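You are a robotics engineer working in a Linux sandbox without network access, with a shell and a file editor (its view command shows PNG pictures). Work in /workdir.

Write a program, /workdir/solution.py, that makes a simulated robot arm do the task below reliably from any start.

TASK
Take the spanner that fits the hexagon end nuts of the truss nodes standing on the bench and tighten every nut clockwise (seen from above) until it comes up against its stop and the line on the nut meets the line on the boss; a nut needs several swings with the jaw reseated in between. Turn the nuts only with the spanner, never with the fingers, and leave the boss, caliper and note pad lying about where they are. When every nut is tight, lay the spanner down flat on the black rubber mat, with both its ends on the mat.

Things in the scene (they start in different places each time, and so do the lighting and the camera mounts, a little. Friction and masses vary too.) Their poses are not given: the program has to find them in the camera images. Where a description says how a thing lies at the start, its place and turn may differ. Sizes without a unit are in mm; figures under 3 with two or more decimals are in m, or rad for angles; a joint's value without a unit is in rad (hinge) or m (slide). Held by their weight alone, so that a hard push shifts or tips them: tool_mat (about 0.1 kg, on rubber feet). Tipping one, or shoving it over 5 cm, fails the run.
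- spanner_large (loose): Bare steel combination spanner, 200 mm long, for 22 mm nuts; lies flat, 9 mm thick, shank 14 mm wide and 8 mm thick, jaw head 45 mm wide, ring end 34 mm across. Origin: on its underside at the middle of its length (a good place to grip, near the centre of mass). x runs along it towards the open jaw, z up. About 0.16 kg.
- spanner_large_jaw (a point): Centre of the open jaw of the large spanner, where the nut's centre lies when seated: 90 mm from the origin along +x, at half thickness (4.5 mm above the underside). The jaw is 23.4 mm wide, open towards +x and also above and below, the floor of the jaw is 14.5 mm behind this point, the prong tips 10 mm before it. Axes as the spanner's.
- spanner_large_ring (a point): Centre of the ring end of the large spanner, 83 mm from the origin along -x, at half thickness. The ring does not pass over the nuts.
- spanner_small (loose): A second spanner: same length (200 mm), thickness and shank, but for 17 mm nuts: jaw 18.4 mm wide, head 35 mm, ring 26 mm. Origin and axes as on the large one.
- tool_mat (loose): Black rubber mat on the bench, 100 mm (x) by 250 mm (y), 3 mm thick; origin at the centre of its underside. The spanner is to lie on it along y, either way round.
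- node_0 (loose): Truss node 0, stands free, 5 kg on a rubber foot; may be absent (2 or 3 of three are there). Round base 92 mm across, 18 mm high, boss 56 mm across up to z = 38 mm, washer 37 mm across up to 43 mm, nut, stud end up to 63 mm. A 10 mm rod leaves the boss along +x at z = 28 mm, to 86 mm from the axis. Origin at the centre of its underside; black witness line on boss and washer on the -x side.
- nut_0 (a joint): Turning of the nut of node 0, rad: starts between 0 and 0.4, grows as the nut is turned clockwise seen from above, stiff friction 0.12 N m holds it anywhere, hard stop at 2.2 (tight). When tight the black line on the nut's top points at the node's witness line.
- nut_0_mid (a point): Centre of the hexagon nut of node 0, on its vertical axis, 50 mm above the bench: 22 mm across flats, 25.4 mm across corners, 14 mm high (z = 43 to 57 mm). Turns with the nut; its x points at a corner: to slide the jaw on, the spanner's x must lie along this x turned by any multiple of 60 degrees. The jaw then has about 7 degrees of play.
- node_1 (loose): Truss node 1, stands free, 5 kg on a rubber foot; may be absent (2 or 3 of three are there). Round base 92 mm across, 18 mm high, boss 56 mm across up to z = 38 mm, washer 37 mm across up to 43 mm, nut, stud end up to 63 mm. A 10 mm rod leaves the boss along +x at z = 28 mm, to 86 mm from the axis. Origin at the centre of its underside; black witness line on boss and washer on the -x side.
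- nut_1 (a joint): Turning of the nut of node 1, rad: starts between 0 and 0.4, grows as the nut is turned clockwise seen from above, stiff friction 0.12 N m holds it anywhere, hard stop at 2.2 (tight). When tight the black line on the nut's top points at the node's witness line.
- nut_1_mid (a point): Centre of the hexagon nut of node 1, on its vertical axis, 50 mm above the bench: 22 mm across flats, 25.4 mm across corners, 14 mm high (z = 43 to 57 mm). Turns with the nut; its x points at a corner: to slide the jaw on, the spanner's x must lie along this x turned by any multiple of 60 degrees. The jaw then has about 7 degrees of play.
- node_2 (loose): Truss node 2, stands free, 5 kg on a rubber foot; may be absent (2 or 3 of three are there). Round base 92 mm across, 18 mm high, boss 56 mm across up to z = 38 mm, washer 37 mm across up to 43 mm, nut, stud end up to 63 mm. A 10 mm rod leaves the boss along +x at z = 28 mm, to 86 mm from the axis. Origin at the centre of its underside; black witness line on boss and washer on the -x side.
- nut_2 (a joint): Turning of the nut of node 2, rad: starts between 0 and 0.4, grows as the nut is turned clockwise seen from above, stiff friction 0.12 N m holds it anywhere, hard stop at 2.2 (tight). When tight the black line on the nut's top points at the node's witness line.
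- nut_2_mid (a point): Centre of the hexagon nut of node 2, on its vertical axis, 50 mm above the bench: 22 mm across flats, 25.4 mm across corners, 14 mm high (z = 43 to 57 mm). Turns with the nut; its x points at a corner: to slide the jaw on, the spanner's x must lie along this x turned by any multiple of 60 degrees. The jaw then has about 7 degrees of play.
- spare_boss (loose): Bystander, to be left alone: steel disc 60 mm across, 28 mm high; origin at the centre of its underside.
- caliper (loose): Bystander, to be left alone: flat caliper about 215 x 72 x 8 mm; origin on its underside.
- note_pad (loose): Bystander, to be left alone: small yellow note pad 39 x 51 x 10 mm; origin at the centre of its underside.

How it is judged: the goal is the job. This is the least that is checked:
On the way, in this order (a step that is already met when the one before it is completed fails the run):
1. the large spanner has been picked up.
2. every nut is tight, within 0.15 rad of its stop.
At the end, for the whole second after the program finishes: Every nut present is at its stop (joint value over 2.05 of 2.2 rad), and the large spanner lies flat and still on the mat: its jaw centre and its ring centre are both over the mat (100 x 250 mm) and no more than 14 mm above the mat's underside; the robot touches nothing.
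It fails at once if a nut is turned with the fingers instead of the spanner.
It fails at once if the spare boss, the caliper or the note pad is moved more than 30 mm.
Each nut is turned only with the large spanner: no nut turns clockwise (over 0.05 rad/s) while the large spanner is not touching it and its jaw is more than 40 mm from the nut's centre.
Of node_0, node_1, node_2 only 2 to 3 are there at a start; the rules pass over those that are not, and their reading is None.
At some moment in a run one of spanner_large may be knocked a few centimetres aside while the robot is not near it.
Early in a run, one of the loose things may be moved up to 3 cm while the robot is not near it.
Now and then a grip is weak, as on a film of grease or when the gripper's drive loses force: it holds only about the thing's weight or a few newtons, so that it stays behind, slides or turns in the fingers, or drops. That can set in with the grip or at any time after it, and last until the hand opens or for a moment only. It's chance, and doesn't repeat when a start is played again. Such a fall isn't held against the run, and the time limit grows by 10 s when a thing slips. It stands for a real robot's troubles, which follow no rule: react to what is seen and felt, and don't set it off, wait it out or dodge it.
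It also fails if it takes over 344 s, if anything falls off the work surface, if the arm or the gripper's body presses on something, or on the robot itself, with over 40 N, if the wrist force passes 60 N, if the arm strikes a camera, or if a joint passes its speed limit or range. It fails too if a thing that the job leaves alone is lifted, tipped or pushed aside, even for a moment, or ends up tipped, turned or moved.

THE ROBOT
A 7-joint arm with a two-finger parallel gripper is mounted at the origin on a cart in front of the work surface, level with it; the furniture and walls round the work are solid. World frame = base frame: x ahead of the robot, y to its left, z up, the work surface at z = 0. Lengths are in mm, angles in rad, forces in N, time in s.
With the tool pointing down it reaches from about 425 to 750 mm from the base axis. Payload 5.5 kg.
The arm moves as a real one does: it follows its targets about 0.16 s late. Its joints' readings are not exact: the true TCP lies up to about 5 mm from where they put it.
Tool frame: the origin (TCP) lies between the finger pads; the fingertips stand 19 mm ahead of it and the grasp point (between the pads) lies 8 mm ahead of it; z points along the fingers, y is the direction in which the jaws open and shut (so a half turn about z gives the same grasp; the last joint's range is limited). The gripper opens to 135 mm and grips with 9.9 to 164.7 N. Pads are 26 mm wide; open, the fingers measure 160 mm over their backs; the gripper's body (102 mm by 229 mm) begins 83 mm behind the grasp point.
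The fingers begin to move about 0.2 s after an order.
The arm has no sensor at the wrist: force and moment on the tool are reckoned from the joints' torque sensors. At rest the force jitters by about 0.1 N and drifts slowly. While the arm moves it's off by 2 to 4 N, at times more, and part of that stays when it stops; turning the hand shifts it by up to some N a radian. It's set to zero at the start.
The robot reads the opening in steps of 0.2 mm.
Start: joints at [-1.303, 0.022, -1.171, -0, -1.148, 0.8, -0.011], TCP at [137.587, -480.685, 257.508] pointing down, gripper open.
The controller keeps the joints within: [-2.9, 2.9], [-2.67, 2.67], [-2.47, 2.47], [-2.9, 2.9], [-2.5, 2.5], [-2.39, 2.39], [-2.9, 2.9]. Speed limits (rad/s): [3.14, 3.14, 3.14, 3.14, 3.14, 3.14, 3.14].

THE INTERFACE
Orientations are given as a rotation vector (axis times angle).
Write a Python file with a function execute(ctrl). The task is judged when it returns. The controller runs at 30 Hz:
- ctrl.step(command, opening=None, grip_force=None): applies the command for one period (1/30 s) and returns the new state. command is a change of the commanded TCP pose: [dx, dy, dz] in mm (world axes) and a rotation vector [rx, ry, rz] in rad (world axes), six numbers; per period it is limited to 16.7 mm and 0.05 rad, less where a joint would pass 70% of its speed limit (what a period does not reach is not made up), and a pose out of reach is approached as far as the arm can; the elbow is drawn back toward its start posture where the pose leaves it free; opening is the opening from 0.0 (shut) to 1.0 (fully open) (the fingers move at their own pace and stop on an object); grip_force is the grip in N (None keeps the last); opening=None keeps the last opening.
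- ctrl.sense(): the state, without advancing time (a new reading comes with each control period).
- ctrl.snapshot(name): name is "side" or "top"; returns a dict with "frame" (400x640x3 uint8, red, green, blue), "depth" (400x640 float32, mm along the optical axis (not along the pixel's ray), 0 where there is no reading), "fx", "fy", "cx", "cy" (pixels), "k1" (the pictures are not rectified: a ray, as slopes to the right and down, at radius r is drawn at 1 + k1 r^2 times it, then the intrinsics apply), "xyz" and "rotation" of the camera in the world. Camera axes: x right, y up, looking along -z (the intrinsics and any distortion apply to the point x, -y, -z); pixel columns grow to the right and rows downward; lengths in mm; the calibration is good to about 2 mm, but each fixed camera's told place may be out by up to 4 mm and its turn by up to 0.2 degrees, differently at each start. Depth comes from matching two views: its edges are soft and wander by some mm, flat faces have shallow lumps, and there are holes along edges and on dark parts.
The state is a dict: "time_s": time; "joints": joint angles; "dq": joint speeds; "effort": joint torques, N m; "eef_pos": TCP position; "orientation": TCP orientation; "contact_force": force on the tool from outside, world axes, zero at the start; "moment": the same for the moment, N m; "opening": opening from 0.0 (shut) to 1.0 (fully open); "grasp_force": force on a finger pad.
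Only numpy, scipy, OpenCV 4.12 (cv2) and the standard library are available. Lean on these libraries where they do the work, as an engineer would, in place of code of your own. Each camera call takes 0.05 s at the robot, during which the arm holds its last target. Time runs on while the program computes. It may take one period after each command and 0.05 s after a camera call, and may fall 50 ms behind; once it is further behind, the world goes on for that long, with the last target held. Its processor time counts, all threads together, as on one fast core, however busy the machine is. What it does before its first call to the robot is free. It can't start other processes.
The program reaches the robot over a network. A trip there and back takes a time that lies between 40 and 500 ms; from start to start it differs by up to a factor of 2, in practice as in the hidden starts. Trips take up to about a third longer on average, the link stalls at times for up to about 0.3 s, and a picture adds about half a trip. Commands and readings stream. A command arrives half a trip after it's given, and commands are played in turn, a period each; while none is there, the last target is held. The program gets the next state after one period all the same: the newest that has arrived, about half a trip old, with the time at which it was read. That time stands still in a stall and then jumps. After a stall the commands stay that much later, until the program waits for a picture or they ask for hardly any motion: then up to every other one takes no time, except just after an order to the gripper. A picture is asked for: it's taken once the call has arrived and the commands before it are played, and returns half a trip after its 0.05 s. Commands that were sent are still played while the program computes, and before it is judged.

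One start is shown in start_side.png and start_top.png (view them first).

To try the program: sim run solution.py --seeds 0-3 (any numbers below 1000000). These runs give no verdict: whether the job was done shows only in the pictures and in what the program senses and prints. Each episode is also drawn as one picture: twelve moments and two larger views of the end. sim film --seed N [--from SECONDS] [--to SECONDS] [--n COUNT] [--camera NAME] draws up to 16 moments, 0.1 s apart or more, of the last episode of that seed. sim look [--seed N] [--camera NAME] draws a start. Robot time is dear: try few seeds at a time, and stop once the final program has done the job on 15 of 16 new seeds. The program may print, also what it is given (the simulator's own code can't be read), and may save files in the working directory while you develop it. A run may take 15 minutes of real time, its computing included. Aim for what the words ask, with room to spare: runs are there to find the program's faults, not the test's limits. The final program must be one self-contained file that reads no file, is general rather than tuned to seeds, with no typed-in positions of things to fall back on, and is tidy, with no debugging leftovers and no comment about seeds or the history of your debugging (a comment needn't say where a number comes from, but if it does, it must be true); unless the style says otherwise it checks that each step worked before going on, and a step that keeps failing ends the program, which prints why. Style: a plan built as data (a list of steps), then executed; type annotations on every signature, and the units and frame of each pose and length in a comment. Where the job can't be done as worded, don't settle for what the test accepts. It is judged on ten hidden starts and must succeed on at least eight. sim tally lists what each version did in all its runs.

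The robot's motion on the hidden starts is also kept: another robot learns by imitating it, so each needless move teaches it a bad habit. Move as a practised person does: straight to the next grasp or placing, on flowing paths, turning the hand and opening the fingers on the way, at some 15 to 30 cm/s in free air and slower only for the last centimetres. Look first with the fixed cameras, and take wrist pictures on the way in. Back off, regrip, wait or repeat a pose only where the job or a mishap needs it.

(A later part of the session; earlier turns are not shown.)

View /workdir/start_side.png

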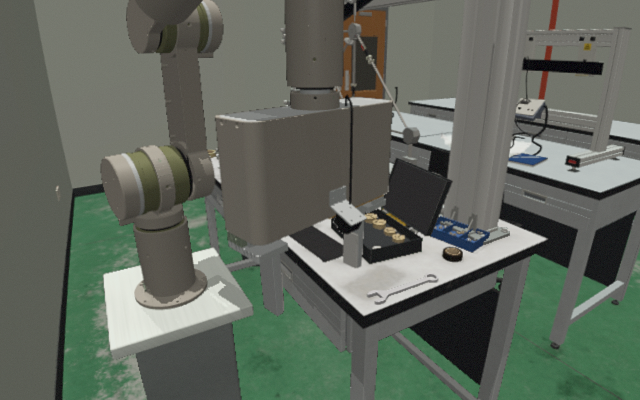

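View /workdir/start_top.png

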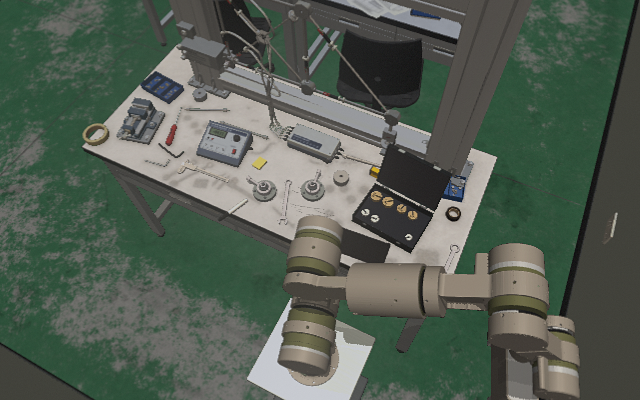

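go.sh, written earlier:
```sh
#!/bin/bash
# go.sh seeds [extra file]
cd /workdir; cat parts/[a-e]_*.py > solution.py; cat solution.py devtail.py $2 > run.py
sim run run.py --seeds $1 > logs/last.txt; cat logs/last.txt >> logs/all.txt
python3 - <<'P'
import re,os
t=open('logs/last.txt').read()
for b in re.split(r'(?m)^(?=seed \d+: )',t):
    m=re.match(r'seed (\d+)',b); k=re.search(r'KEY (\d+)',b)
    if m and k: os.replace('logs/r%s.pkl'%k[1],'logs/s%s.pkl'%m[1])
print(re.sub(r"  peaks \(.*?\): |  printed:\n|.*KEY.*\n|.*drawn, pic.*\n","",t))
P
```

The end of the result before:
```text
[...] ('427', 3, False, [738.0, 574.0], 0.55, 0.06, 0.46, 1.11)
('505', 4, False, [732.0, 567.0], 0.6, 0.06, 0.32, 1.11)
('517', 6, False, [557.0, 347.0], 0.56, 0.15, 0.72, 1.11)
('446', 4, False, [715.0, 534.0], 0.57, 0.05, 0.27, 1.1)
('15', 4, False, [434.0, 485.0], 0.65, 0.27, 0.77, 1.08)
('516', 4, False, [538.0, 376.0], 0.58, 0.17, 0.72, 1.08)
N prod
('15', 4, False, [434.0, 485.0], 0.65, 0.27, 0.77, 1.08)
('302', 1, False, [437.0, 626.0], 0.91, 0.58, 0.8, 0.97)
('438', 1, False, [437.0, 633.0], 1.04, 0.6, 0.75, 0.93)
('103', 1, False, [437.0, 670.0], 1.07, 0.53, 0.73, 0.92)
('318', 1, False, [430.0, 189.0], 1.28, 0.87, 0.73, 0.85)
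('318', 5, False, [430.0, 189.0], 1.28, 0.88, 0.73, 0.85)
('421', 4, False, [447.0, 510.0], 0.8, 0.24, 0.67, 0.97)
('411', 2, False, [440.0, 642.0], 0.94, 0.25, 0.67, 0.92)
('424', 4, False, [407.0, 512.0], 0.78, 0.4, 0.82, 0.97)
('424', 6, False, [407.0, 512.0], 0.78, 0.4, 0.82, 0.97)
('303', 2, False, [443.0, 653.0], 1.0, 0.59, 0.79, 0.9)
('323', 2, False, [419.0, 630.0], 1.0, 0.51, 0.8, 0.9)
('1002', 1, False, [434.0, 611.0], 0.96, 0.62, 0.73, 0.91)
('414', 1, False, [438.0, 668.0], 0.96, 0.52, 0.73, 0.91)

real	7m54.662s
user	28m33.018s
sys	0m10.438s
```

```bash
cd /workdir; python3 - <<'E'
import pickle,numpy as np
R=pickle.load(open('sp.pkl','rb')); best={}
for r in R:
    if r[2] and (r[0] not in best or r[4]>best[r[0]][4]): best[r[0]]=r
T=list(best.values()); N=[r for r in R if not r[2]]
print([r for r in R if r[0]=='510'][:2])
for k in (6,7): [print(r) for r in sorted(T,key=lambda r:r[k])[:7]]; print()
[print(r) for r in sorted([r for r in N if r[4]>0.72],key=lambda r:-r[7])[:8]]
E
```

```text
[('510', 0, True, [416.0, -121.0], 1.0, 0.31, 0.8, 1.13), ('510', 1, False, [754.0, 544.0], 0.65, 0.17, 0.54, 0.87)]
('417', 3, True, [406.0, -191.0], 0.68, 0.17, 0.48, 0.92)
('510', 0, True, [416.0, -121.0], 1.0, 0.31, 0.8, 1.13)
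('325', 0, True, [464.0, 209.0], 1.42, 1.08, 1.12, 1.05)
('501', 0, True, [415.0, 263.0], 1.31, 1.12, 1.19, 1.1)
('441', 0, True, [490.0, -273.0], 0.86, 0.27, 1.2, 1.08)
('400', 0, True, [440.0, -170.0], 1.03, 0.66, 1.23, 1.11)
('439', 0, True, [429.0, -113.0], 1.03, 0.63, 1.23, 1.08)

('417', 3, True, [406.0, -191.0], 0.68, 0.17, 0.48, 0.92)
('511', 0, True, [477.0, 313.0], 1.26, 1.29, 1.37, 1.0)
('310', 1, True, [417.0, 289.0], 0.94, 0.27, 1.26, 1.03)
('325', 0, True, [464.0, 209.0], 1.42, 1.08, 1.12, 1.05)
('1000', 0, True, [503.0, 298.0], 1.2, 1.07, 1.61, 1.06)
('2002', 1, True, [509.0, 271.0], 0.64, 0.49, 1.51, 1.06)
('319', 0, True, [494.0, 401.0], 1.53, 1.34, 1.25, 1.06)

('302', 1, False, [437.0, 626.0], 0.91, 0.58, 0.8, 0.97)
('404', 4, False, [768.0, 567.0], 0.83, 0.07, 0.28, 0.97)
('421', 4, False, [447.0, 510.0], 0.8, 0.24, 0.67, 0.97)
('424', 4, False, [407.0, 512.0], 0.78, 0.4, 0.82, 0.97)
('424', 6, False, [407.0, 512.0], 0.78, 0.4, 0.82, 0.97)
('420', 6, False, [452.0, 609.0], 0.77, 0.19, 0.36, 0.96)
('317', 2, False, [754.0, 561.0], 0.79, 0.05, 0.4, 0.95)
('310', 7, False, [368.0, 520.0], 0.74, 0.31, 0.87, 0.94)
```

```bash
cd /workdir; export OMP_NUM_THREADS=1; cat > e1.py <<'E'
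from ed import sub
sub('b_vision.py','''def find_spanners(views: tuple[View, ...], count: int) -> Iterator[Sighting]:
    """Up to `count` things on the bench that look most like the large spanner, the likeliest first."""
    details = [view.steel() for view in views]
''','''def small_match(views: tuple[View, ...], details: list[Array], poses: Iterable[Pose]) -> float:
    """How well the small spanner matches, either way round, near a pose in each view; summed over the views."""
    return max(sum(fit(v, d, SMALL, p, (30, 10), 0.025, 1).score for v, d, p in zip(views, details, ends))
               for ends in zip(*map(both_ways, poses)))


def find_spanners(views: tuple[View, ...], details: list[Array], count: int) -> Iterator[Sighting]:
    """Up to `count` things on the bench that look most like the large spanner, the likeliest first."""
''','''        small = max(sum(fit(v, d[0], SMALL, p, (30, 10), 0.025, 1).score for v, d, p in zip(views, details, ends))
                    for ends in zip(*map(both_ways, poses)))
''','''        small = small_match(views, [d[0] for d in details], poses)
''','''    large = []
    for sighting in find_spanners(views, count):
        if sighting.score > 0.75 and sighting.largeness > 1.2:
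            return sighting
        if sighting.score > 0.6 and sighting.largeness > 1.08:
            large.append(sighting)
    return max(large, key=lambda s: s.score * (s.largeness - 1), default=None)
''','''    details = [view.steel() for view in views]
    others = []
    for sighting in find_spanners(views, details, count):
        if sighting.score > 0.75 and sighting.largeness > 1.2:
            return sighting
        others.append(sighting)
    large = [s for s in others if s.score > 0.6 and s.largeness > 1.08]
    if large:
        return max(large, key=lambda s: s.score * (s.largeness - 1))
    # Lit from the camera's side it shows hardly any edges, and only tint and relief tell its size.
    return next((s for s in others if s.score > 0.8
                 and sum(p.score for p in s.per_view) > 1.04 * small_match(views, details, s.per_view)), None)
''')
E
PYTHONPATH=. python3 e1.py; cat > t58.py <<'E'
from t18 import *
R=pickle.load(open('sp.pkl','rb'))
def one(n):
    f=[f for f in ('looks/s%s.pkl'%n,'d3/s%s.pkl'%n,'logs/s%s.pkl'%n) if os.path.exists(f) and (len(n)!=2 or 'd3' in f)][0]
    P=load(f); D=[v.steel() for v in P]
    return n,[(s.per_view[1].xy.round().tolist(),round(s.score,2),round(s.largeness,2),round(sum(p.score for p in s.per_view)/small_match(P,D,s.per_view),2)) for s in find_spanners(P,D,8) if s.score>0.8]
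if __name__=='__main__':
    N=sorted([r for r in R if not r[2] and r[4]>0.8],key=lambda r:-r[7]); S=list(dict.fromkeys(['510','417']+[r[0] for r in N[:14]]))
    for r in Pool(4).map(one,S): print(*r)
E
python3 t58.py; python3 t18.py 'looks/s51[09].pkl'
```

```text
510 [([416.0, -121.0], 1.0, 0.8, 1.12)]
417 [([462.0, 254.0], 1.06, 0.69, 0.77), ([462.0, 254.0], 1.05, 0.7, 0.76), ([457.0, 638.0], 0.82, 0.58, 0.9)]
302 [([536.0, 247.0], 1.38, 1.62, 1.21), ([437.0, 626.0], 0.91, 0.8, 0.95)]
404 [([422.0, -105.0], 1.28, 1.62, 1.23), ([553.0, 299.0], 0.93, 0.72, 0.81), ([768.0, 567.0], 0.83, 0.28, 0.95), ([553.0, 298.0], 0.84, 0.67, 0.89)]
430 [([449.0, 629.0], 0.93, 0.6, 0.92), ([403.0, 276.0], 0.84, 0.72, 0.87)]
324 [([412.0, -146.0], 1.37, 1.64, 1.33), ([411.0, 354.0], 0.94, 0.58, 0.68), ([442.0, 594.0], 0.81, 0.36, 0.89)]
338 [([433.0, -195.0], 1.1, 1.9, 1.62), ([459.0, 317.0], 1.04, 0.59, 0.72), ([441.0, 635.0], 0.92, 0.62, 0.91)]
410 [([494.0, 283.0], 1.59, 1.4, 1.09), ([444.0, 643.0], 0.88, 0.63, 0.9), ([494.0, 283.0], 1.58, 1.35, 1.09)]
438 [([486.0, -257.0], 1.14, 1.47, 1.25), ([437.0, 633.0], 1.04, 0.75, 0.92), ([523.0, 301.0], 0.91, 0.56, 0.72)]
103 [([410.0, -180.0], 1.14, 1.81, 1.44), ([437.0, 670.0], 1.07, 0.73, 0.91), ([415.0, 292.0], 1.01, 0.55, 0.76)]
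202 [([431.0, 293.0], 1.09, 1.75, 1.45), ([440.0, 644.0], 0.98, 0.62, 0.88), ([441.0, 653.0], 0.88, 0.4, 0.8), ([450.0, 614.0], 0.9, 0.43, 0.84)]
411 [([418.0, -188.0], 1.11, 1.73, 1.23), ([391.0, 332.0], 1.0, 0.55, 0.72), ([440.0, 642.0], 0.94, 0.67, 0.89)]
502 [([486.0, -201.0], 1.23, 1.5, 1.32), ([464.0, 648.0], 1.03, 0.63, 0.89), ([491.0, 200.0], 1.02, 0.61, 0.73)]
1002 [([541.0, 215.0], 1.44, 1.33, 1.17), ([434.0, 611.0], 0.96, 0.73, 0.88), ([426.0, -148.0], 1.04, 0.76, 0.77), ([541.0, 215.0], 1.38, 1.22, 1.12)]
403 [([503.0, 376.0], 1.21, 1.29, 1.16), ([414.0, -135.0], 0.93, 0.62, 0.7), ([434.0, 627.0], 0.95, 0.7, 0.89), ([444.0, 597.0], 0.83, 0.58, 0.8)]
510 ok  6.7s nodes 2 sw [2, 2] mat -1 (416,-121 1.00 0.80) [12. -4.] dh -0.01
519 ok  12.7s nodes 3 sw [3, 2, 2] mat -1 (406,-191 0.92 1.29) [ 5. -1.] dh 0.01
```

```bash
cd /workdir; export OMP_NUM_THREADS=1; ./go.sh 3000-3003 | grep -v 'travel\|seat h\|swing to'; python3 chk.py 3000 3001 3002 3003; md5sum solution.py; python3 -m pyflakes solution.py; awk 'length>120' solution.py
```

View /workdir/pics/a.png

```text
seed 3000: ran (55.54 s, 5.76 s of it while the program computed)
{'wrist_N': 17.61, 'joint_speed': 0.42}
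    1.4 s, survey the bench: done
       7.4-12.1 grasp gz 18.3 al 0 at [ 492. -265.   18.] h -4
    12.1 s, pick up the large spanner: done
    30.1 s, tighten nut 1 of 2: done
    45.5 s, tighten nut 2 of 2: done
    50.9 s, lay the spanner on the mat: done
    END 50.9 offset [-0.6 -5. ] parallax [7.8 1.4]
seed 3001: ran (58.37 s, 5.19 s of it while the program computed)
{'wrist_N': 31.63, 'joint_speed': 0.41}
    1.5 s, survey the bench: done
       8.1-13.1 grasp gz 18.2 al 0 at [ 429. -155.   18.] h 83
    13.1 s, pick up the large spanner: done
    32.4 s, tighten nut 1 of 2: done
    47.3 s, tighten nut 2 of 2: done
    53.6 s, lay the spanner on the mat: done
    END 53.6 offset [-4.   3.5] parallax [ 5.1 -7.3]
seed 3002: ran (60.56 s, 5.28 s of it while the program computed)
{'wrist_N': 24.77, 'joint_speed': 0.57}
    1.5 s, survey the bench: done
       8.2-13.7 grasp gz 18.2 al 0 at [ 417. -199.   18.] h 89
    13.7 s, pick up the large spanner: done
    32.1 s, tighten nut 1 of 2: done
    49.4 s, tighten nut 2 of 2: done
    55.2 s, lay the spanner on the mat: done
    END 55.2 offset [-1.6 -2.1] parallax [2.2 1.5]
seed 3003: ran (61.02 s, 5.48 s of it while the program computed)
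{'wrist_N': 21.89, 'joint_speed': 0.45}
    1.4 s, survey the bench: done
       9.0-14.4 grasp gz 18.3 al 0 at [517. 391.  18.] h 125
    14.4 s, pick up the large spanner: done
    33.6 s, tighten nut 1 of 2: done
    49.8 s, tighten nut 2 of 2: done
    55.6 s, lay the spanner on the mat: done
    END 55.6 offset [-1.8  4.7] parallax [-2.3 -6.1]
4 run

6aed5ba5a18051435085c381b565e17d  solution.py
```

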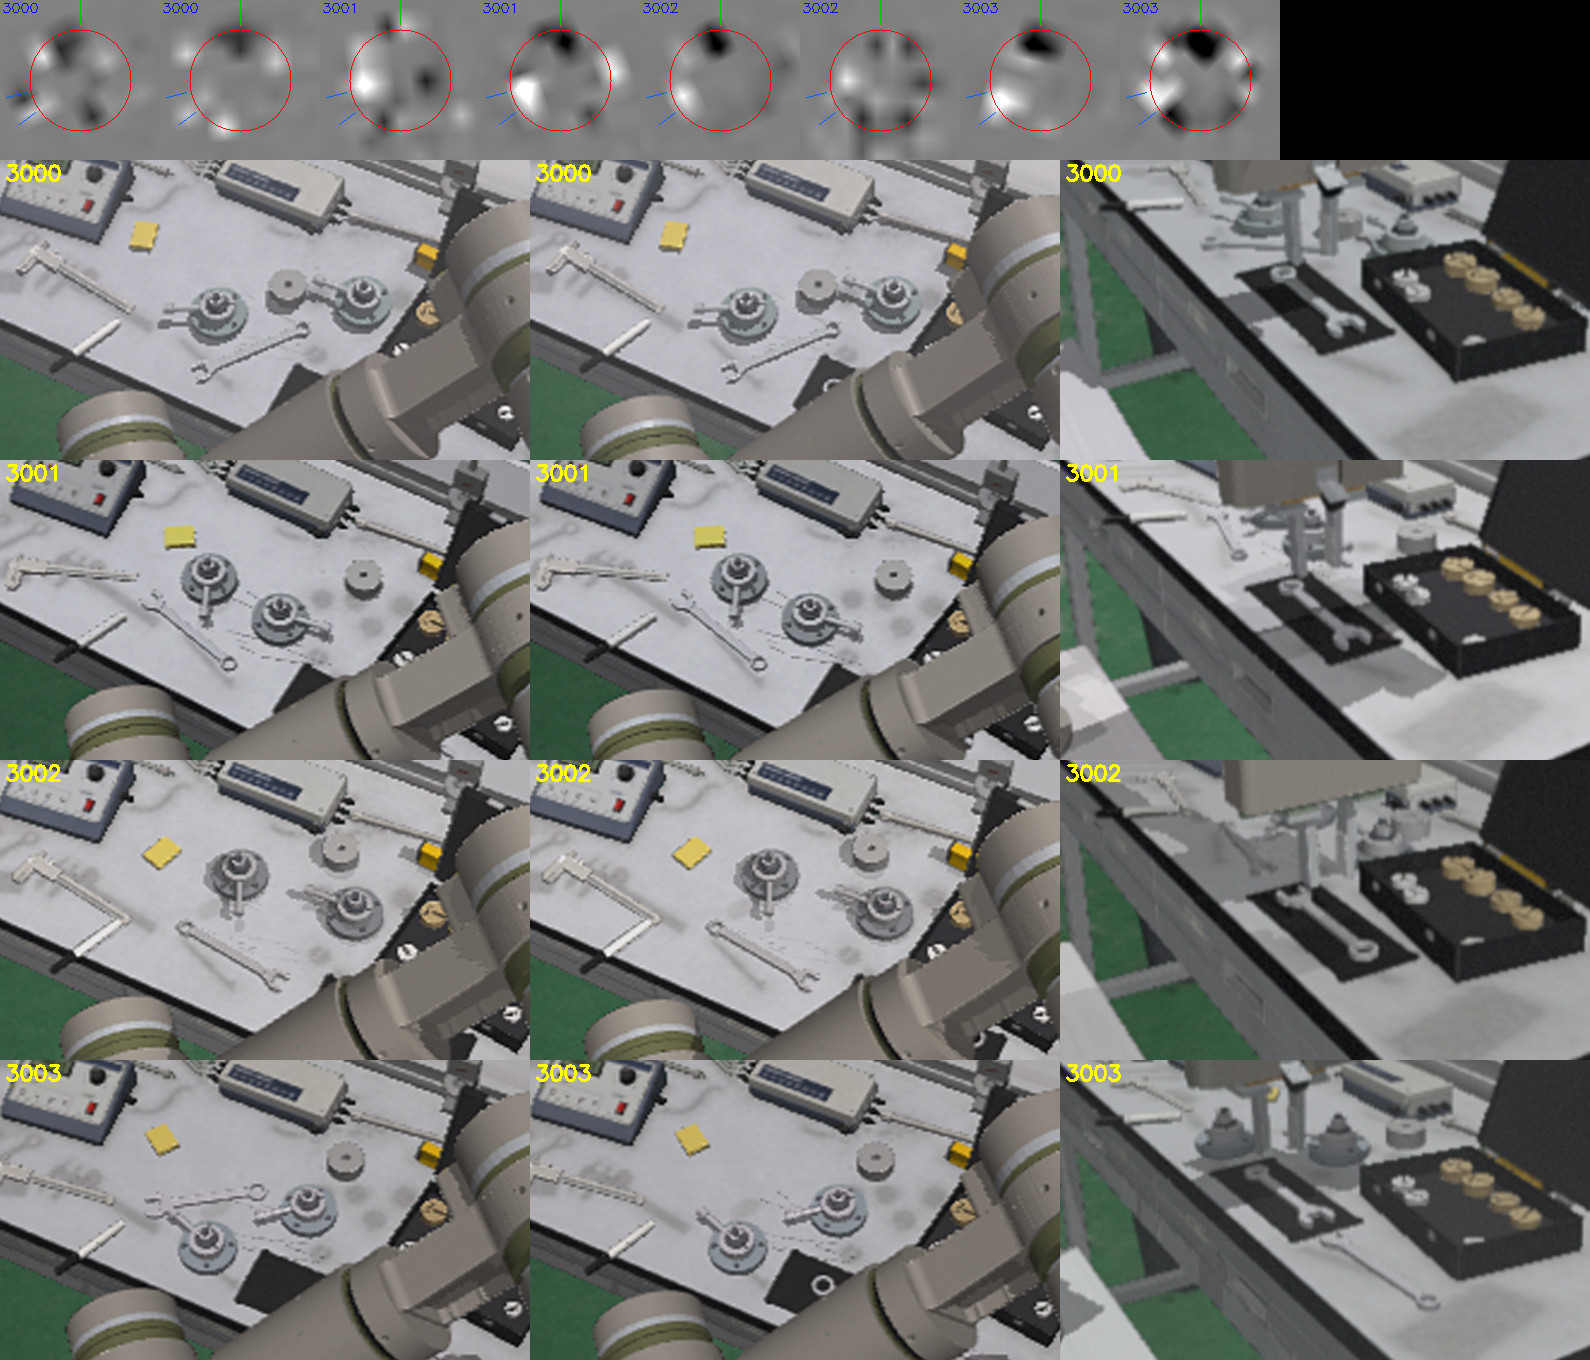

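```bash
cd /workdir; export OMP_NUM_THREADS=1; ./go.sh 3004-3007 | grep -v 'travel\|seat h\|swing to'; python3 chk.py 3004 3005 3006 3007
```

View /workdir/pics/a.png

```text
seed 3004: ran (74.58 s, 6.24 s of it while the program computed)
{'wrist_N': 26.43, 'joint_speed': 0.47}
    1.4 s, survey the bench: done
       8.6-13.8 grasp gz 18.3 al 0 at [392. 293.  18.] h 88
    13.8 s, pick up the large spanner: done
    31.9 s, tighten nut 1 of 3: done
    47.7 s, tighten nut 2 of 3: done
    64.0 s, tighten nut 3 of 3: done
    69.9 s, lay the spanner on the mat: done
    END 69.9 offset [-1.9 -2.2] parallax [0.3 5.6]
seed 3005: ran (78.04 s, 5.74 s of it while the program computed)
{'wrist_N': 26.54, 'joint_speed': 0.48}
    1.4 s, survey the bench: done
       8.5-13.8 grasp gz 18.3 al 0 at [430. 308.  18.] h 102
    13.8 s, pick up the large spanner: done
    33.5 s, tighten nut 1 of 3: done
    50.3 s, tighten nut 2 of 3: done
    67.0 s, tighten nut 3 of 3: done
    73.1 s, lay the spanner on the mat: done
    END 73.1 offset [-0.5  7.1] parallax [-0.4  1. ]
seed 3006: ran (58.78 s, 4.95 s of it while the program computed)
{'wrist_N': 26.8, 'joint_speed': 0.42}
    1.5 s, survey the bench: done
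       8.2-13.3 grasp gz 18.3 al 0 at [ 425. -186.   18.] h 97
    13.3 s, pick up the large spanner: done
    33.0 s, tighten nut 1 of 2: done
    48.2 s, tighten nut 2 of 2: done
    54.0 s, lay the spanner on the mat: done
    END 54.0 offset [0.4 3.2] parallax [-5.6 -5.4]
seed 3007: ran (62.28 s, 5.34 s of it while the program computed)
{'wrist_N': 25.19, 'joint_speed': 0.41}
    1.4 s, survey the bench: done
       8.1-14.4 grasp gz 17.9 al 0 at [ 425. -107.   18.] h 81
    14.4 s, pick up the large spanner: done
    15.0 s, tighten nut 1 of 2: the grip gave way (8 N at 13.8 mm)
       15.5-16.3 grasp gz 18.1 al 0 at [ 425. -107.   18.] h 81
    36.1 s, tighten nut 1 of 2: done
    51.3 s, tighten nut 2 of 2: done
    57.2 s, lay the spanner on the mat: done
    END 57.2 offset [-4.7 -2.3] parallax [-0.1  2.6]
4 run
```

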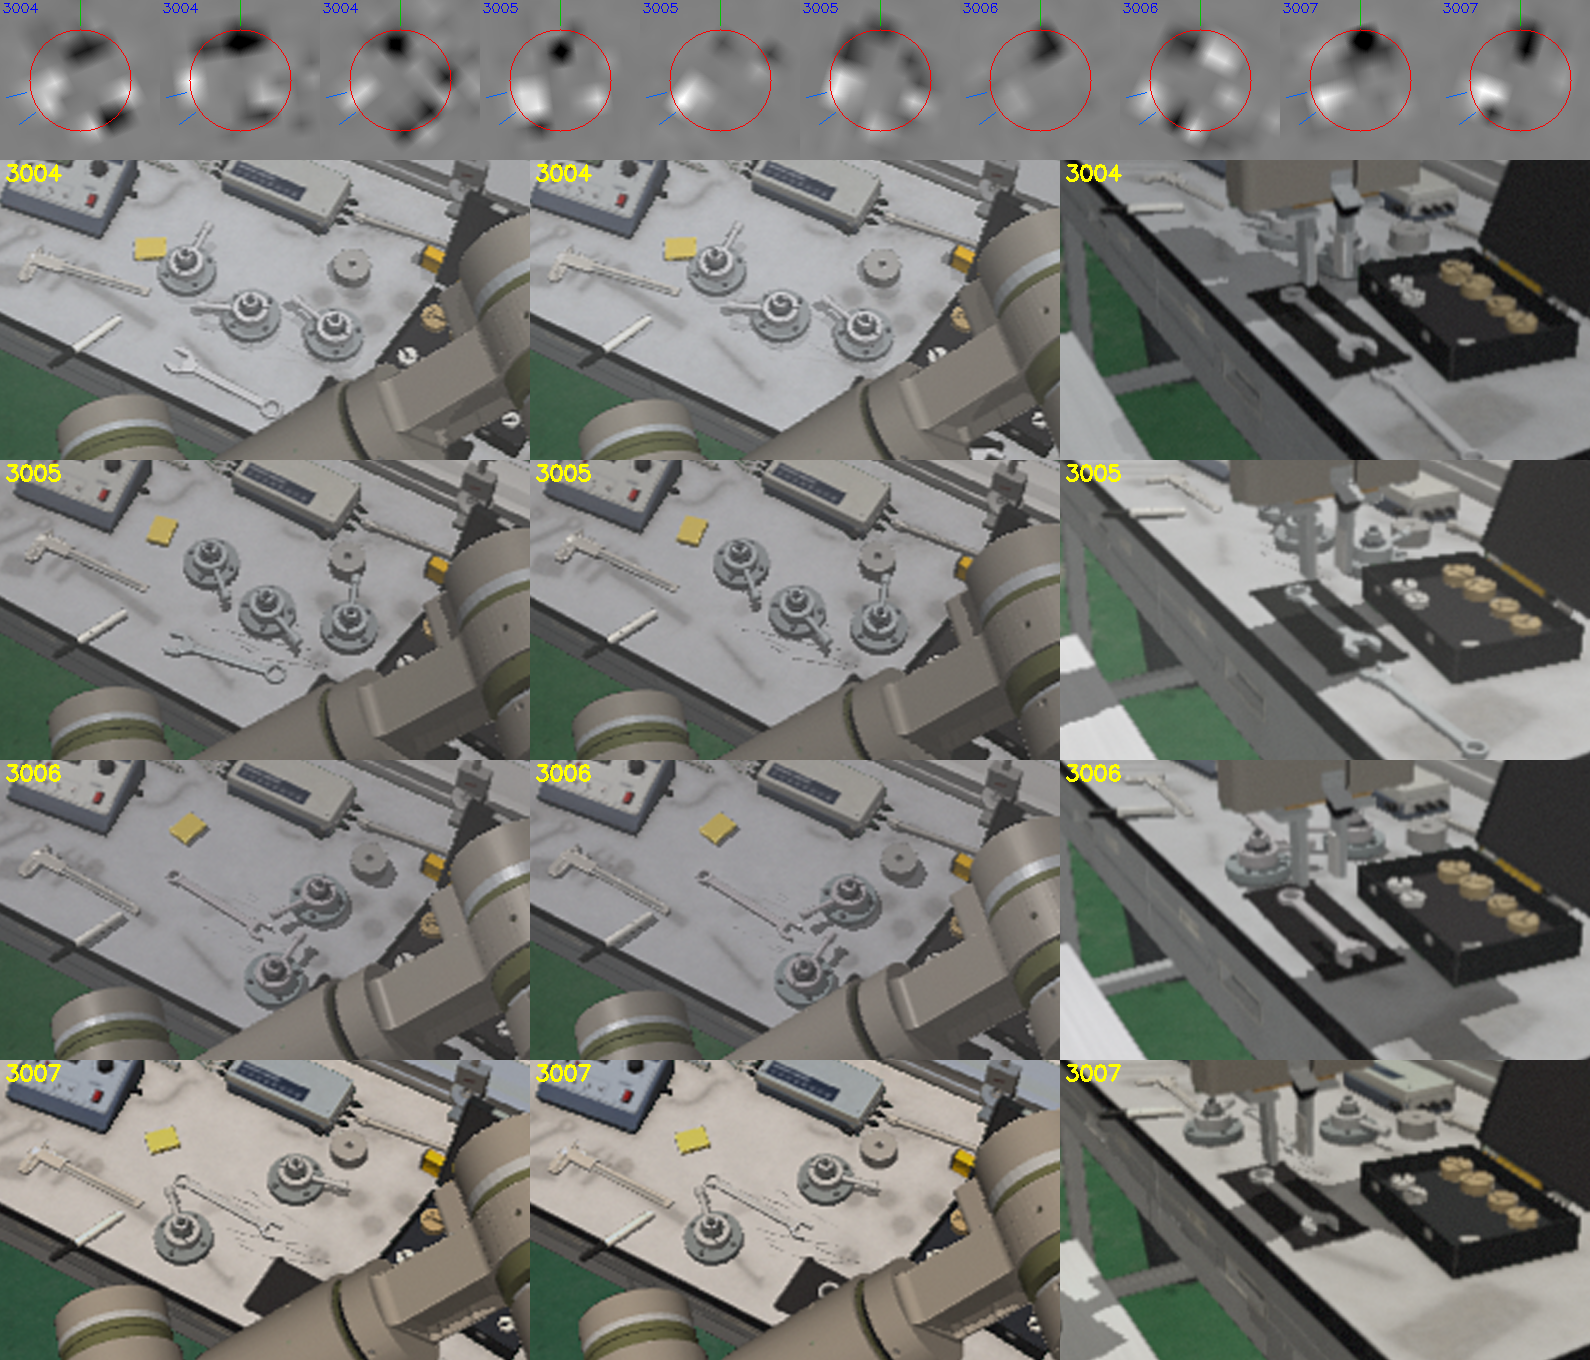

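```bash
cd /workdir; export OMP_NUM_THREADS=1; ./go.sh 3008-3011 | grep -v 'travel\|seat h\|swing to'; python3 chk.py 3008 3009 3010 3011
```

View /workdir/pics/a.png

```text
seed 3008: ran (58.67 s, 5.02 s of it while the program computed)
{'wrist_N': 26.95, 'joint_speed': 0.59}
    1.4 s, survey the bench: done
       7.8-13.2 grasp gz 18.2 al 0 at [ 417. -186.   18.] h 84
    13.2 s, pick up the large spanner: done
    30.7 s, tighten nut 1 of 2: done
    47.6 s, tighten nut 2 of 2: done
    53.4 s, lay the spanner on the mat: done
    END 53.4 offset [-4.3  4.3] parallax [-2.9  1.9]
seed 3009: ran (73.9 s, 5.55 s of it while the program computed)
{'wrist_N': 19.86, 'joint_speed': 0.45}
    1.4 s, survey the bench: done
       8.3-13.3 grasp gz 18.4 al 0 at [409. 355.  18.] h -79
    13.3 s, pick up the large spanner: done
    31.8 s, tighten nut 1 of 3: done
    48.2 s, tighten nut 2 of 3: done
    63.8 s, tighten nut 3 of 3: done
    69.2 s, lay the spanner on the mat: done
    END 69.2 offset [-0.9 -0.3] parallax [5.3 4.7]
seed 3010: ran (82.2 s, 5.93 s of it while the program computed)
{'wrist_N': 23.95, 'joint_speed': 0.47}
    1.7 s, survey the bench: done
       8.7-14.4 grasp gz 18.3 al 0 at [417. 305.  18.] h -67
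    14.4 s, pick up the large spanner: done
    33.2 s, tighten nut 1 of 3: done
    55.4 s, tighten nut 2 of 3: done
    71.5 s, tighten nut 3 of 3: done
    77.4 s, lay the spanner on the mat: done
    END 77.4 offset [ 0.2 -1.9] parallax [ 4.1 -2.1]
seed 3011: ran (62.68 s, 4.99 s of it while the program computed)
{'wrist_N': 26.69, 'joint_speed': 0.42}
    1.4 s, survey the bench: done
       9.3-14.1 grasp gz 18.3 al 0 at [491. 308.  18.] h 174
    14.1 s, pick up the large spanner: done
    32.4 s, tighten nut 1 of 2: done
    52.8 s, tighten nut 2 of 2: done
    58.1 s, lay the spanner on the mat: done
    END 58.1 offset [3.2 6.7] parallax [-1.3 -0.2]
4 run
```

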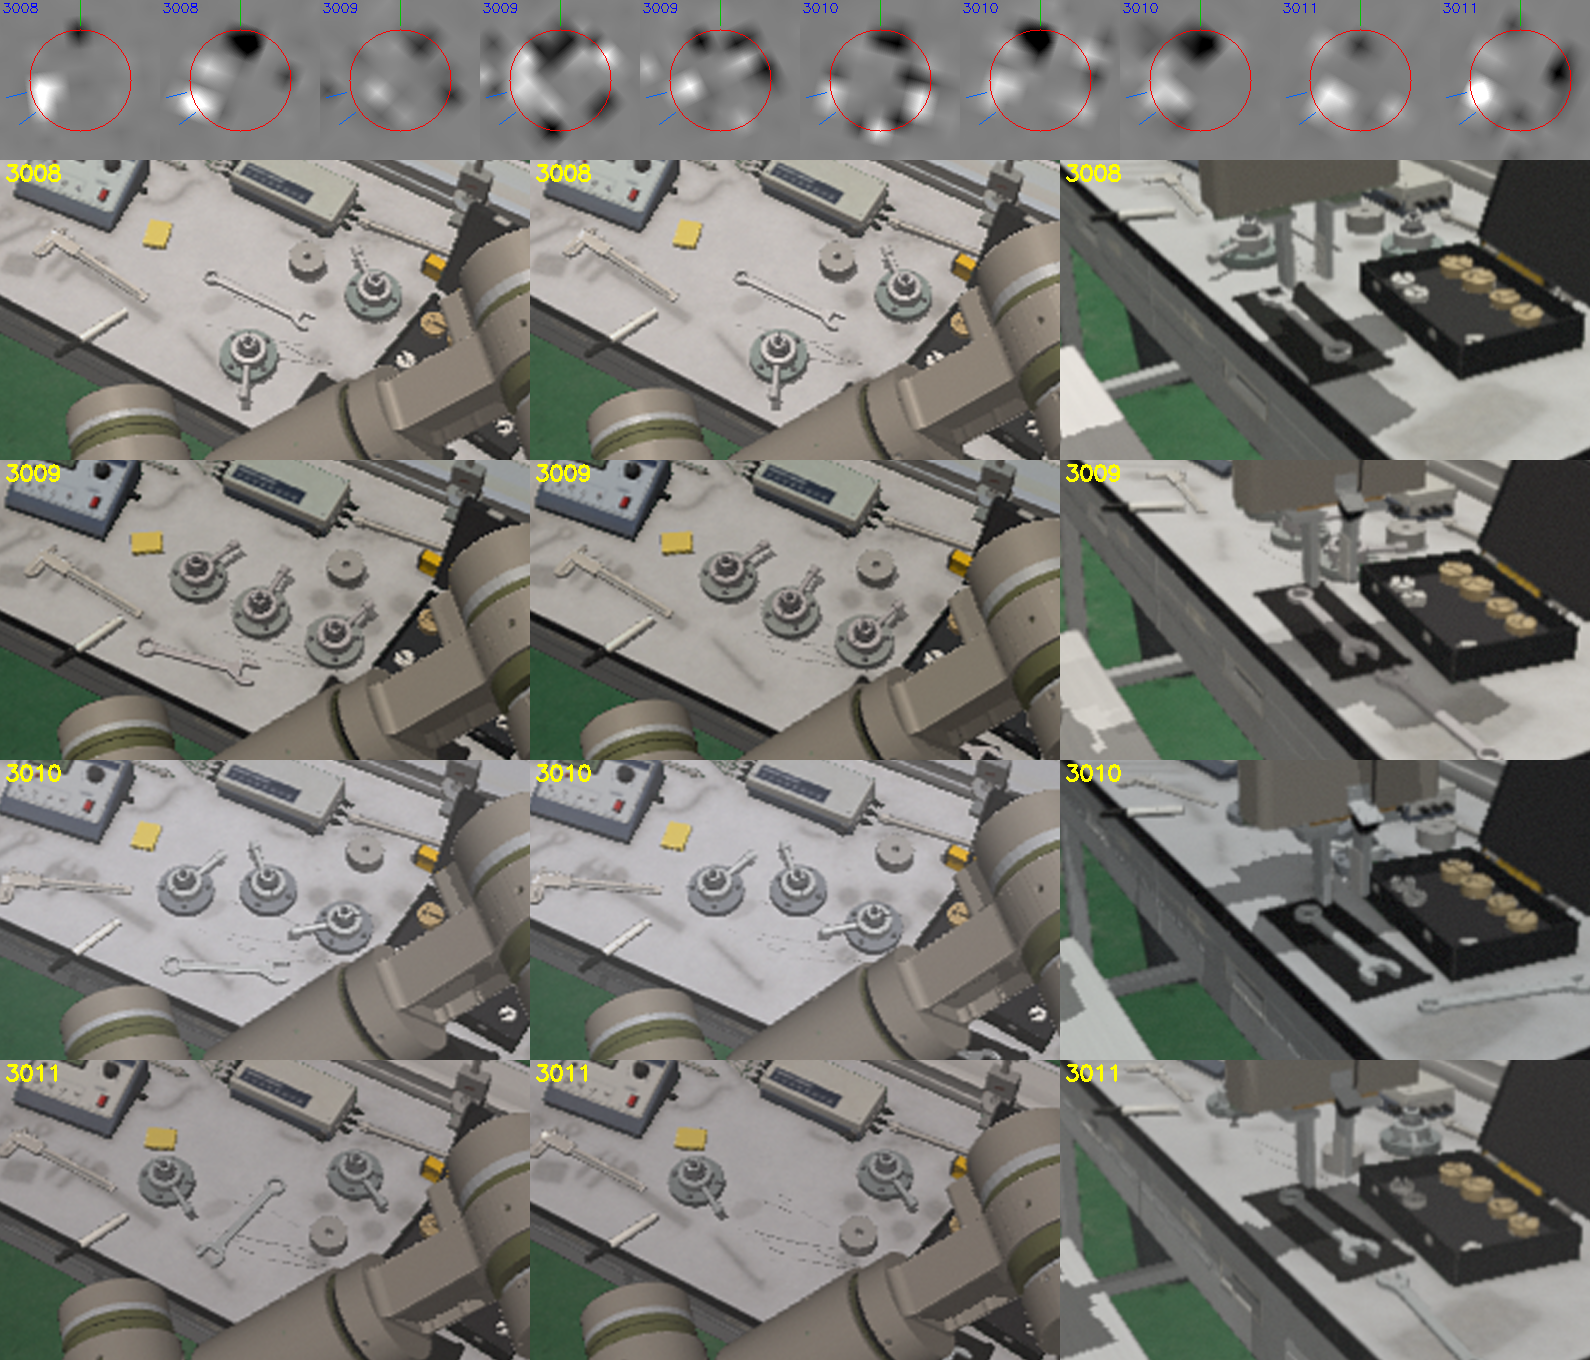

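```bash
cd /workdir; export OMP_NUM_THREADS=1; ./go.sh 3012-3015 | grep -v 'travel\|seat h\|swing to'; python3 chk.py 3012 3013 3014 3015
```

View /workdir/pics/a.png

```text
seed 3012: ran (58.47 s, 5.7 s of it while the program computed)
{'wrist_N': 24.08, 'joint_speed': 0.42}
    1.4 s, survey the bench: done
       8.5-13.5 grasp gz 18.2 al 0 at [ 434. -189.   18.] h 89
    13.5 s, pick up the large spanner: done
    32.3 s, tighten nut 1 of 2: done
    47.6 s, tighten nut 2 of 2: done
    53.5 s, lay the spanner on the mat: done
    END 53.5 offset [-3.3  4.6] parallax [-3.2 -3.7]
seed 3013: ran (58.25 s, 5.54 s of it while the program computed)
{'wrist_N': 22.77, 'joint_speed': 0.47}
    1.4 s, survey the bench: done
       8.6-13.7 grasp gz 18.3 al 0 at [389. 336.  18.] h 89
    13.7 s, pick up the large spanner: done
    31.9 s, tighten nut 1 of 2: done
    48.0 s, tighten nut 2 of 2: done
    53.4 s, lay the spanner on the mat: done
    END 53.4 offset [-9.4 -5.7] parallax [0.5 6.8]
seed 3014: ran (74.91 s, 6.03 s of it while the program computed)
{'wrist_N': 29.1, 'joint_speed': 0.46}
    1.4 s, survey the bench: done
       8.4-13.5 grasp gz 18.3 al 0 at [426. 291.  18.] h 75
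    13.5 s, pick up the large spanner: done
    31.5 s, tighten nut 1 of 3: done
    47.0 s, tighten nut 2 of 3: done
    64.0 s, tighten nut 3 of 3: done
    69.6 s, lay the spanner on the mat: done
    END 69.6 offset [ 2.3 -0.9] parallax [-3.6 -9.9]
seed 3015: ran (59.88 s, 6.0 s of it while the program computed)
{'wrist_N': 24.77, 'joint_speed': 0.42}
    1.4 s, survey the bench: done
       10.1-15.1 grasp gz 18.3 al 0 at [499. 326.  18.] h 188
    15.1 s, pick up the large spanner: done
    34.1 s, tighten nut 1 of 2: done
    49.4 s, tighten nut 2 of 2: done
    54.9 s, lay the spanner on the mat: done
    END 54.9 offset [3.9 7.4] parallax [ -6.7 -17.3]
4 run
```

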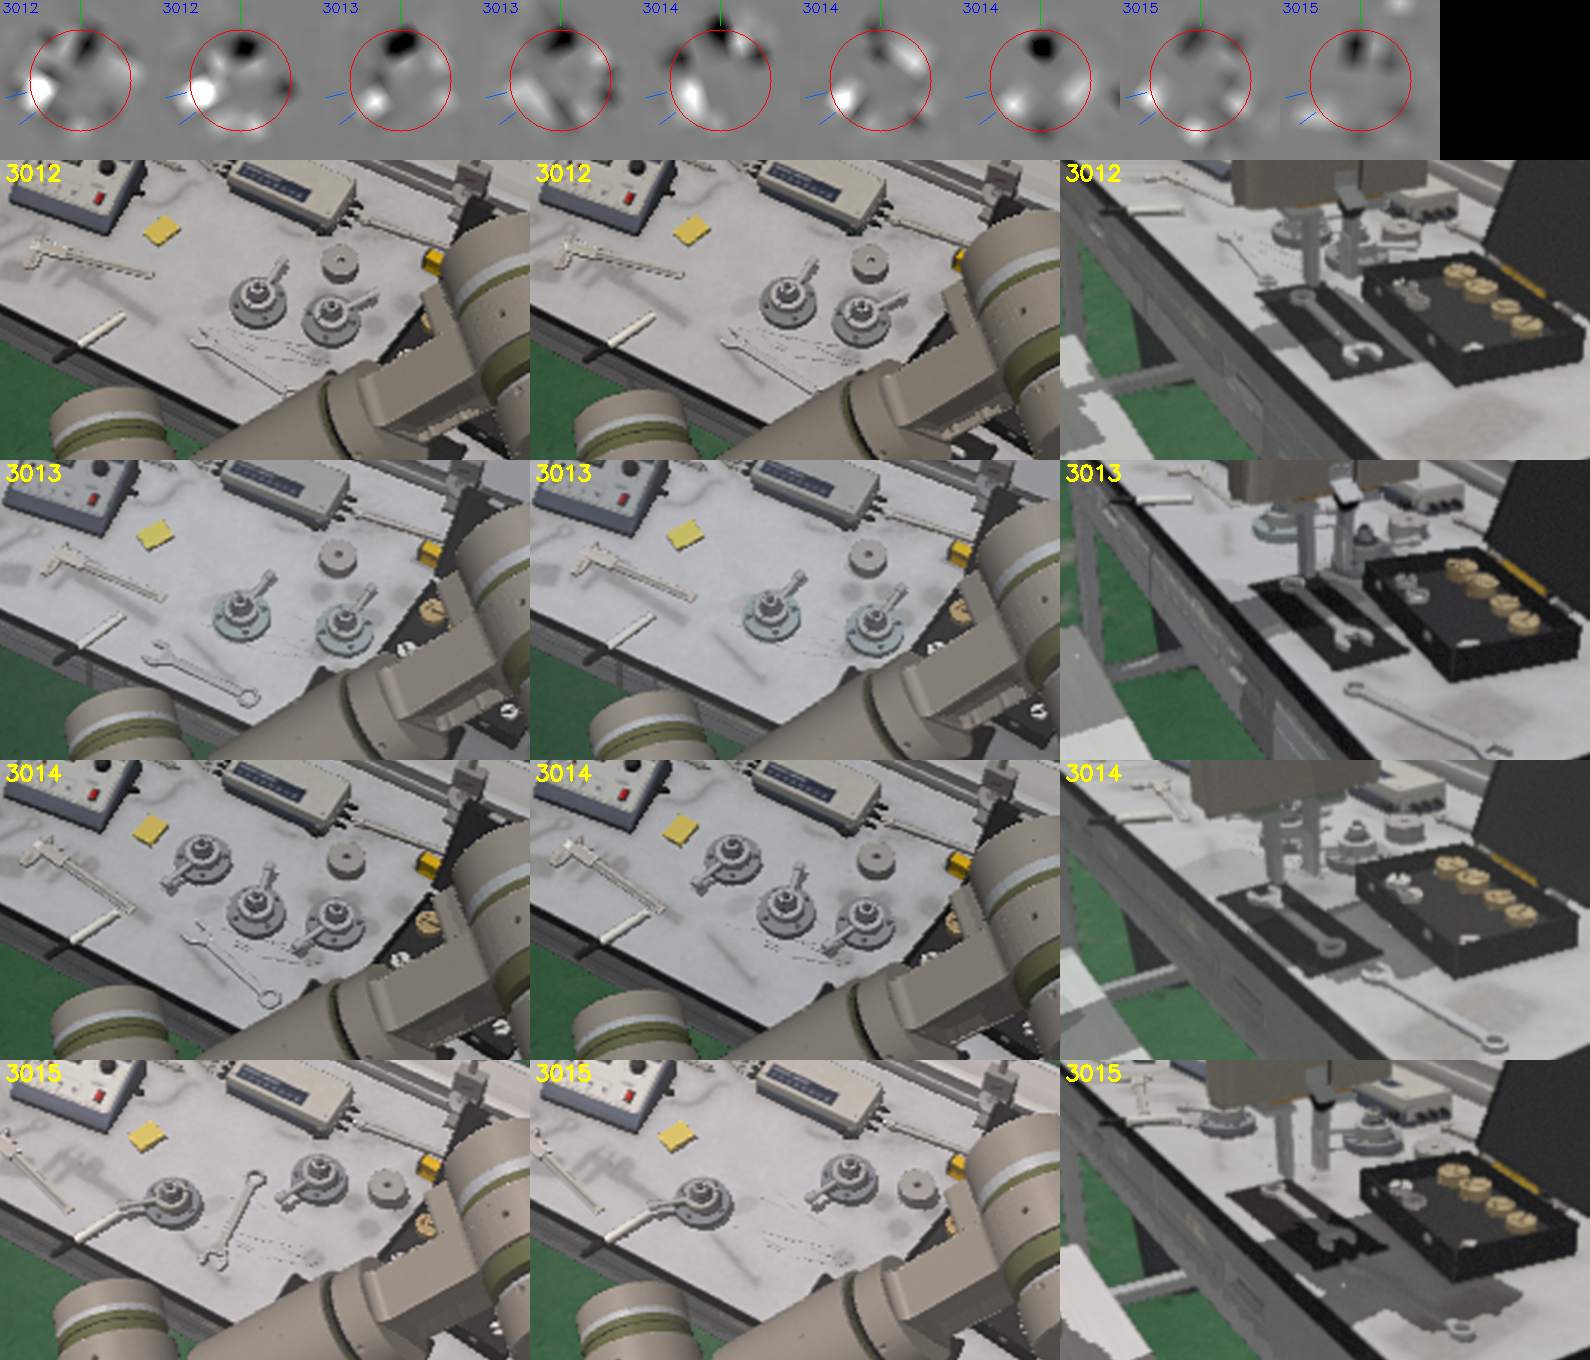

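```bash
cd /workdir; export OMP_NUM_THREADS=1; cat > t59.py <<'E'
from t18 import *
def one(s):
    f='logs/s%d.pkl'%s; log=pickle.load(open(f,'rb'))[0]; P=load(f); b=find_large_spanner(P) or find_large_spanner(P,18)
    g=[l for l in log if l[3]=='lower'][0][0][:2]; return s,int(min(np.linalg.norm(g-p.xy) for p in b.per_view))
if __name__=='__main__': print(Pool(4).map(one,range(3000,3016)))
E
python3 t59.py; ./go.sh 3001,3005 x_more.py | grep -v 'travel\|seat h\|swing to'; two=1 python3 chk.py 3001 3005 2>/dev/null; md5sum solution.py; sim run solution.py --seeds 510; sim tally | tail -8
```

View /workdir/pics/a.png

```text
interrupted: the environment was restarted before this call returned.
```

```text
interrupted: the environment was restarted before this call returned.
```

Call bash:
```json
{"restart": true}
```

```bash
cd /workdir; md5sum solution.py; cat parts/[a-e]_*.py | md5sum; wc -l solution.py; timeout 30 python3 -m pyflakes solution.py; awk 'length>120' solution.py; grep -n -i "seed\|pickle\|debug\|open(" solution.py; ls -l --time-style=full-iso logs/last.txt logs/s3001.pkl logs/s3005.pkl logs/s3015.pkl; grep "^seed" logs/last.txt; timeout 30 sim tally | tail -6
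```

```text
6aed5ba5a18051435085c381b565e17d  solution.py
6aed5ba5a18051435085c381b565e17d  -
1391 solution.py
-rw-r--r-- 1 agent agent     1320 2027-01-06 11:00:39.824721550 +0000 logs/last.txt
-rw-r--r-- 1 agent agent 18816806 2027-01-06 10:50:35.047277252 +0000 logs/s3001.pkl
-rw-r--r-- 1 agent agent 20945610 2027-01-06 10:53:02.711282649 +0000 logs/s3005.pkl
-rw-r--r-- 1 agent agent 18830735 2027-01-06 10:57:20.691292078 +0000 logs/s3015.pkl
seed 3001: ran (77.95 s, 5.35 s of it while the program computed)
version 38, run.py: 1 runs, on seeds 2001; peak wrist force 25 N, highest fall 0 mm, largest shift of a thing to be left alone 0 mm
version 39, run.py: 1 runs, on seeds 2001; peak wrist force 27 N, highest fall 0 mm, largest shift of a thing to be left alone 0 mm
version 40, run.py: 24 runs, on seeds 500-523; peak wrist force 2 N, highest fall 0 mm, largest shift of a thing to be left alone 0 mm
version 41, run.py: 16 runs, on seeds 3000-3015; peak wrist force 32 N, highest fall 0 mm, largest shift of a thing to be left alone 0 mm
version 42, run.py: 2 runs, on seeds 3001,3005; peak wrist force 31 N, highest fall 0 mm, largest shift of a thing to be left alone 0 mm
The program as it stands hasn't run.
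```

```bash
cd /workdir; export OMP_NUM_THREADS=1; cat logs/last.txt | grep -v 'travel\|seat h\|swing to' | cut -c1-130; ls -lt --time-style=full-iso logs/r*.pkl 2>/dev/null | head -3; timeout 200 sim run solution.py --seeds 510; echo rc $?
```

```text
seed 3001: ran (77.95 s, 5.35 s of it while the program computed)
  peaks (forces smoothed over 0.04 s; joint_speed as a share of its limit): {'wrist_N': 31.23, 'joint_speed': 0.45}
  printed:
    1.5 s, survey the bench: done
       8.0-13.0 grasp gz 18.2 al 0 at [ 429. -155.   18.] h 83
    13.0 s, pick up the large spanner: done
    32.1 s, tighten nut 1 of 2: done
    47.1 s, tighten nut 2 of 2: done
    75.9 s, lay the spanner on the mat: done
    END 75.9 offset [-3.6  5. ] parallax [ 5.1 -7.3]
    KEY 302149
-rw-r--r-- 1 agent agent 22744008 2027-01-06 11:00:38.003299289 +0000 logs/r302149.pkl
-rw-r--r-- 1 agent agent 13061525 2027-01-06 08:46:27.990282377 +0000 logs/rp103.pkl
seed 510: ran (59.78 s, 7.29 s of it while the program computed)
  peaks (forces smoothed over 0.04 s; joint_speed as a share of its limit): {'wrist_N': 20.65, 'joint_speed': 0.46}
  printed:
    1.5 s, survey the bench: done
    17.1 s, pick up the large spanner: done
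    36.4 s, tighten nut 1 of 2: done
    52.2 s, tighten nut 2 of 2: done
    57.9 s, lay the spanner on the mat: done
seed 510 drawn, picture: /workdir/pics/film_258_510.png
1 run
rc 0
```

```bash
cd /workdir; export OMP_NUM_THREADS=1; cp logs/r302149.pkl logs/s3001m.pkl; two=1 timeout 60 python3 chk.py 3001m 2>&1 | tail -1; md5sum solution.py; timeout 20 sim tally | tail -2
```

View /workdir/pics/a.png

View /workdir/pics/film_258_510.png

```text
IndexError: list index out of range
6aed5ba5a18051435085c381b565e17d  solution.py
version 42, run.py: 2 runs, on seeds 3001,3005; peak wrist force 31 N, highest fall 0 mm, largest shift of a thing to be left alone 0 mm
version 43, solution.py as it stands: 1 runs, on seeds 510; peak wrist force 21 N, highest fall 0 mm, largest shift of a thing to be left alone 0 mm
```

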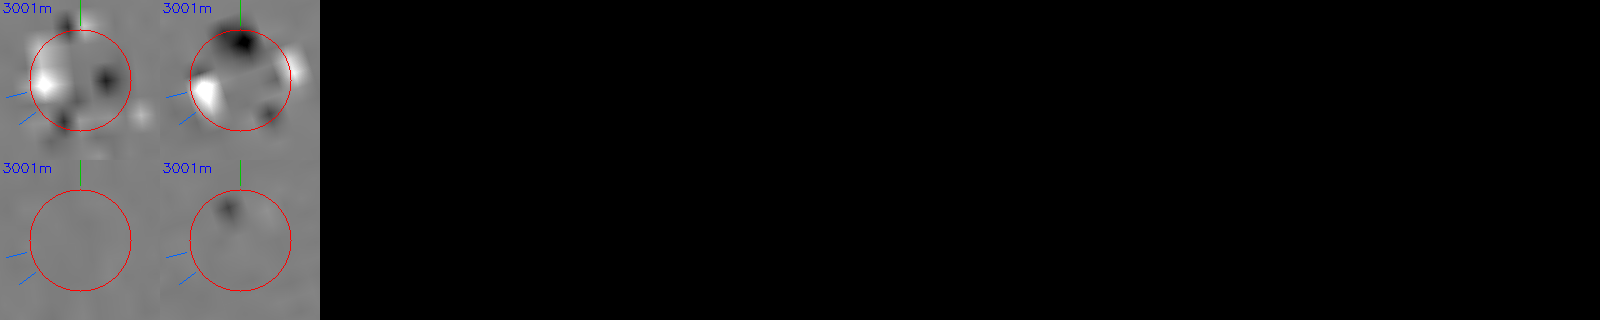

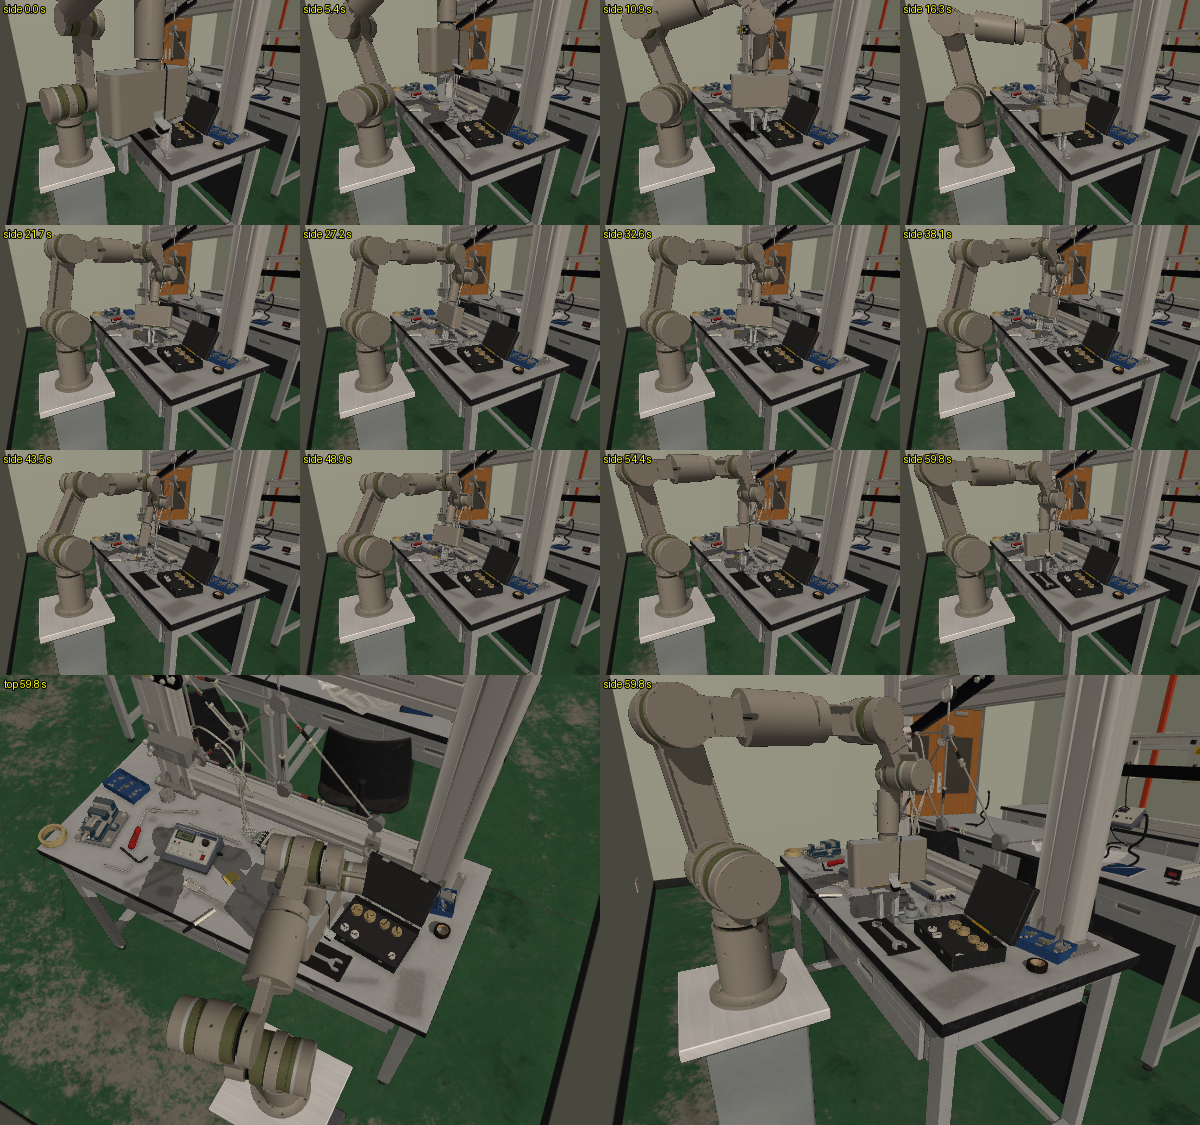

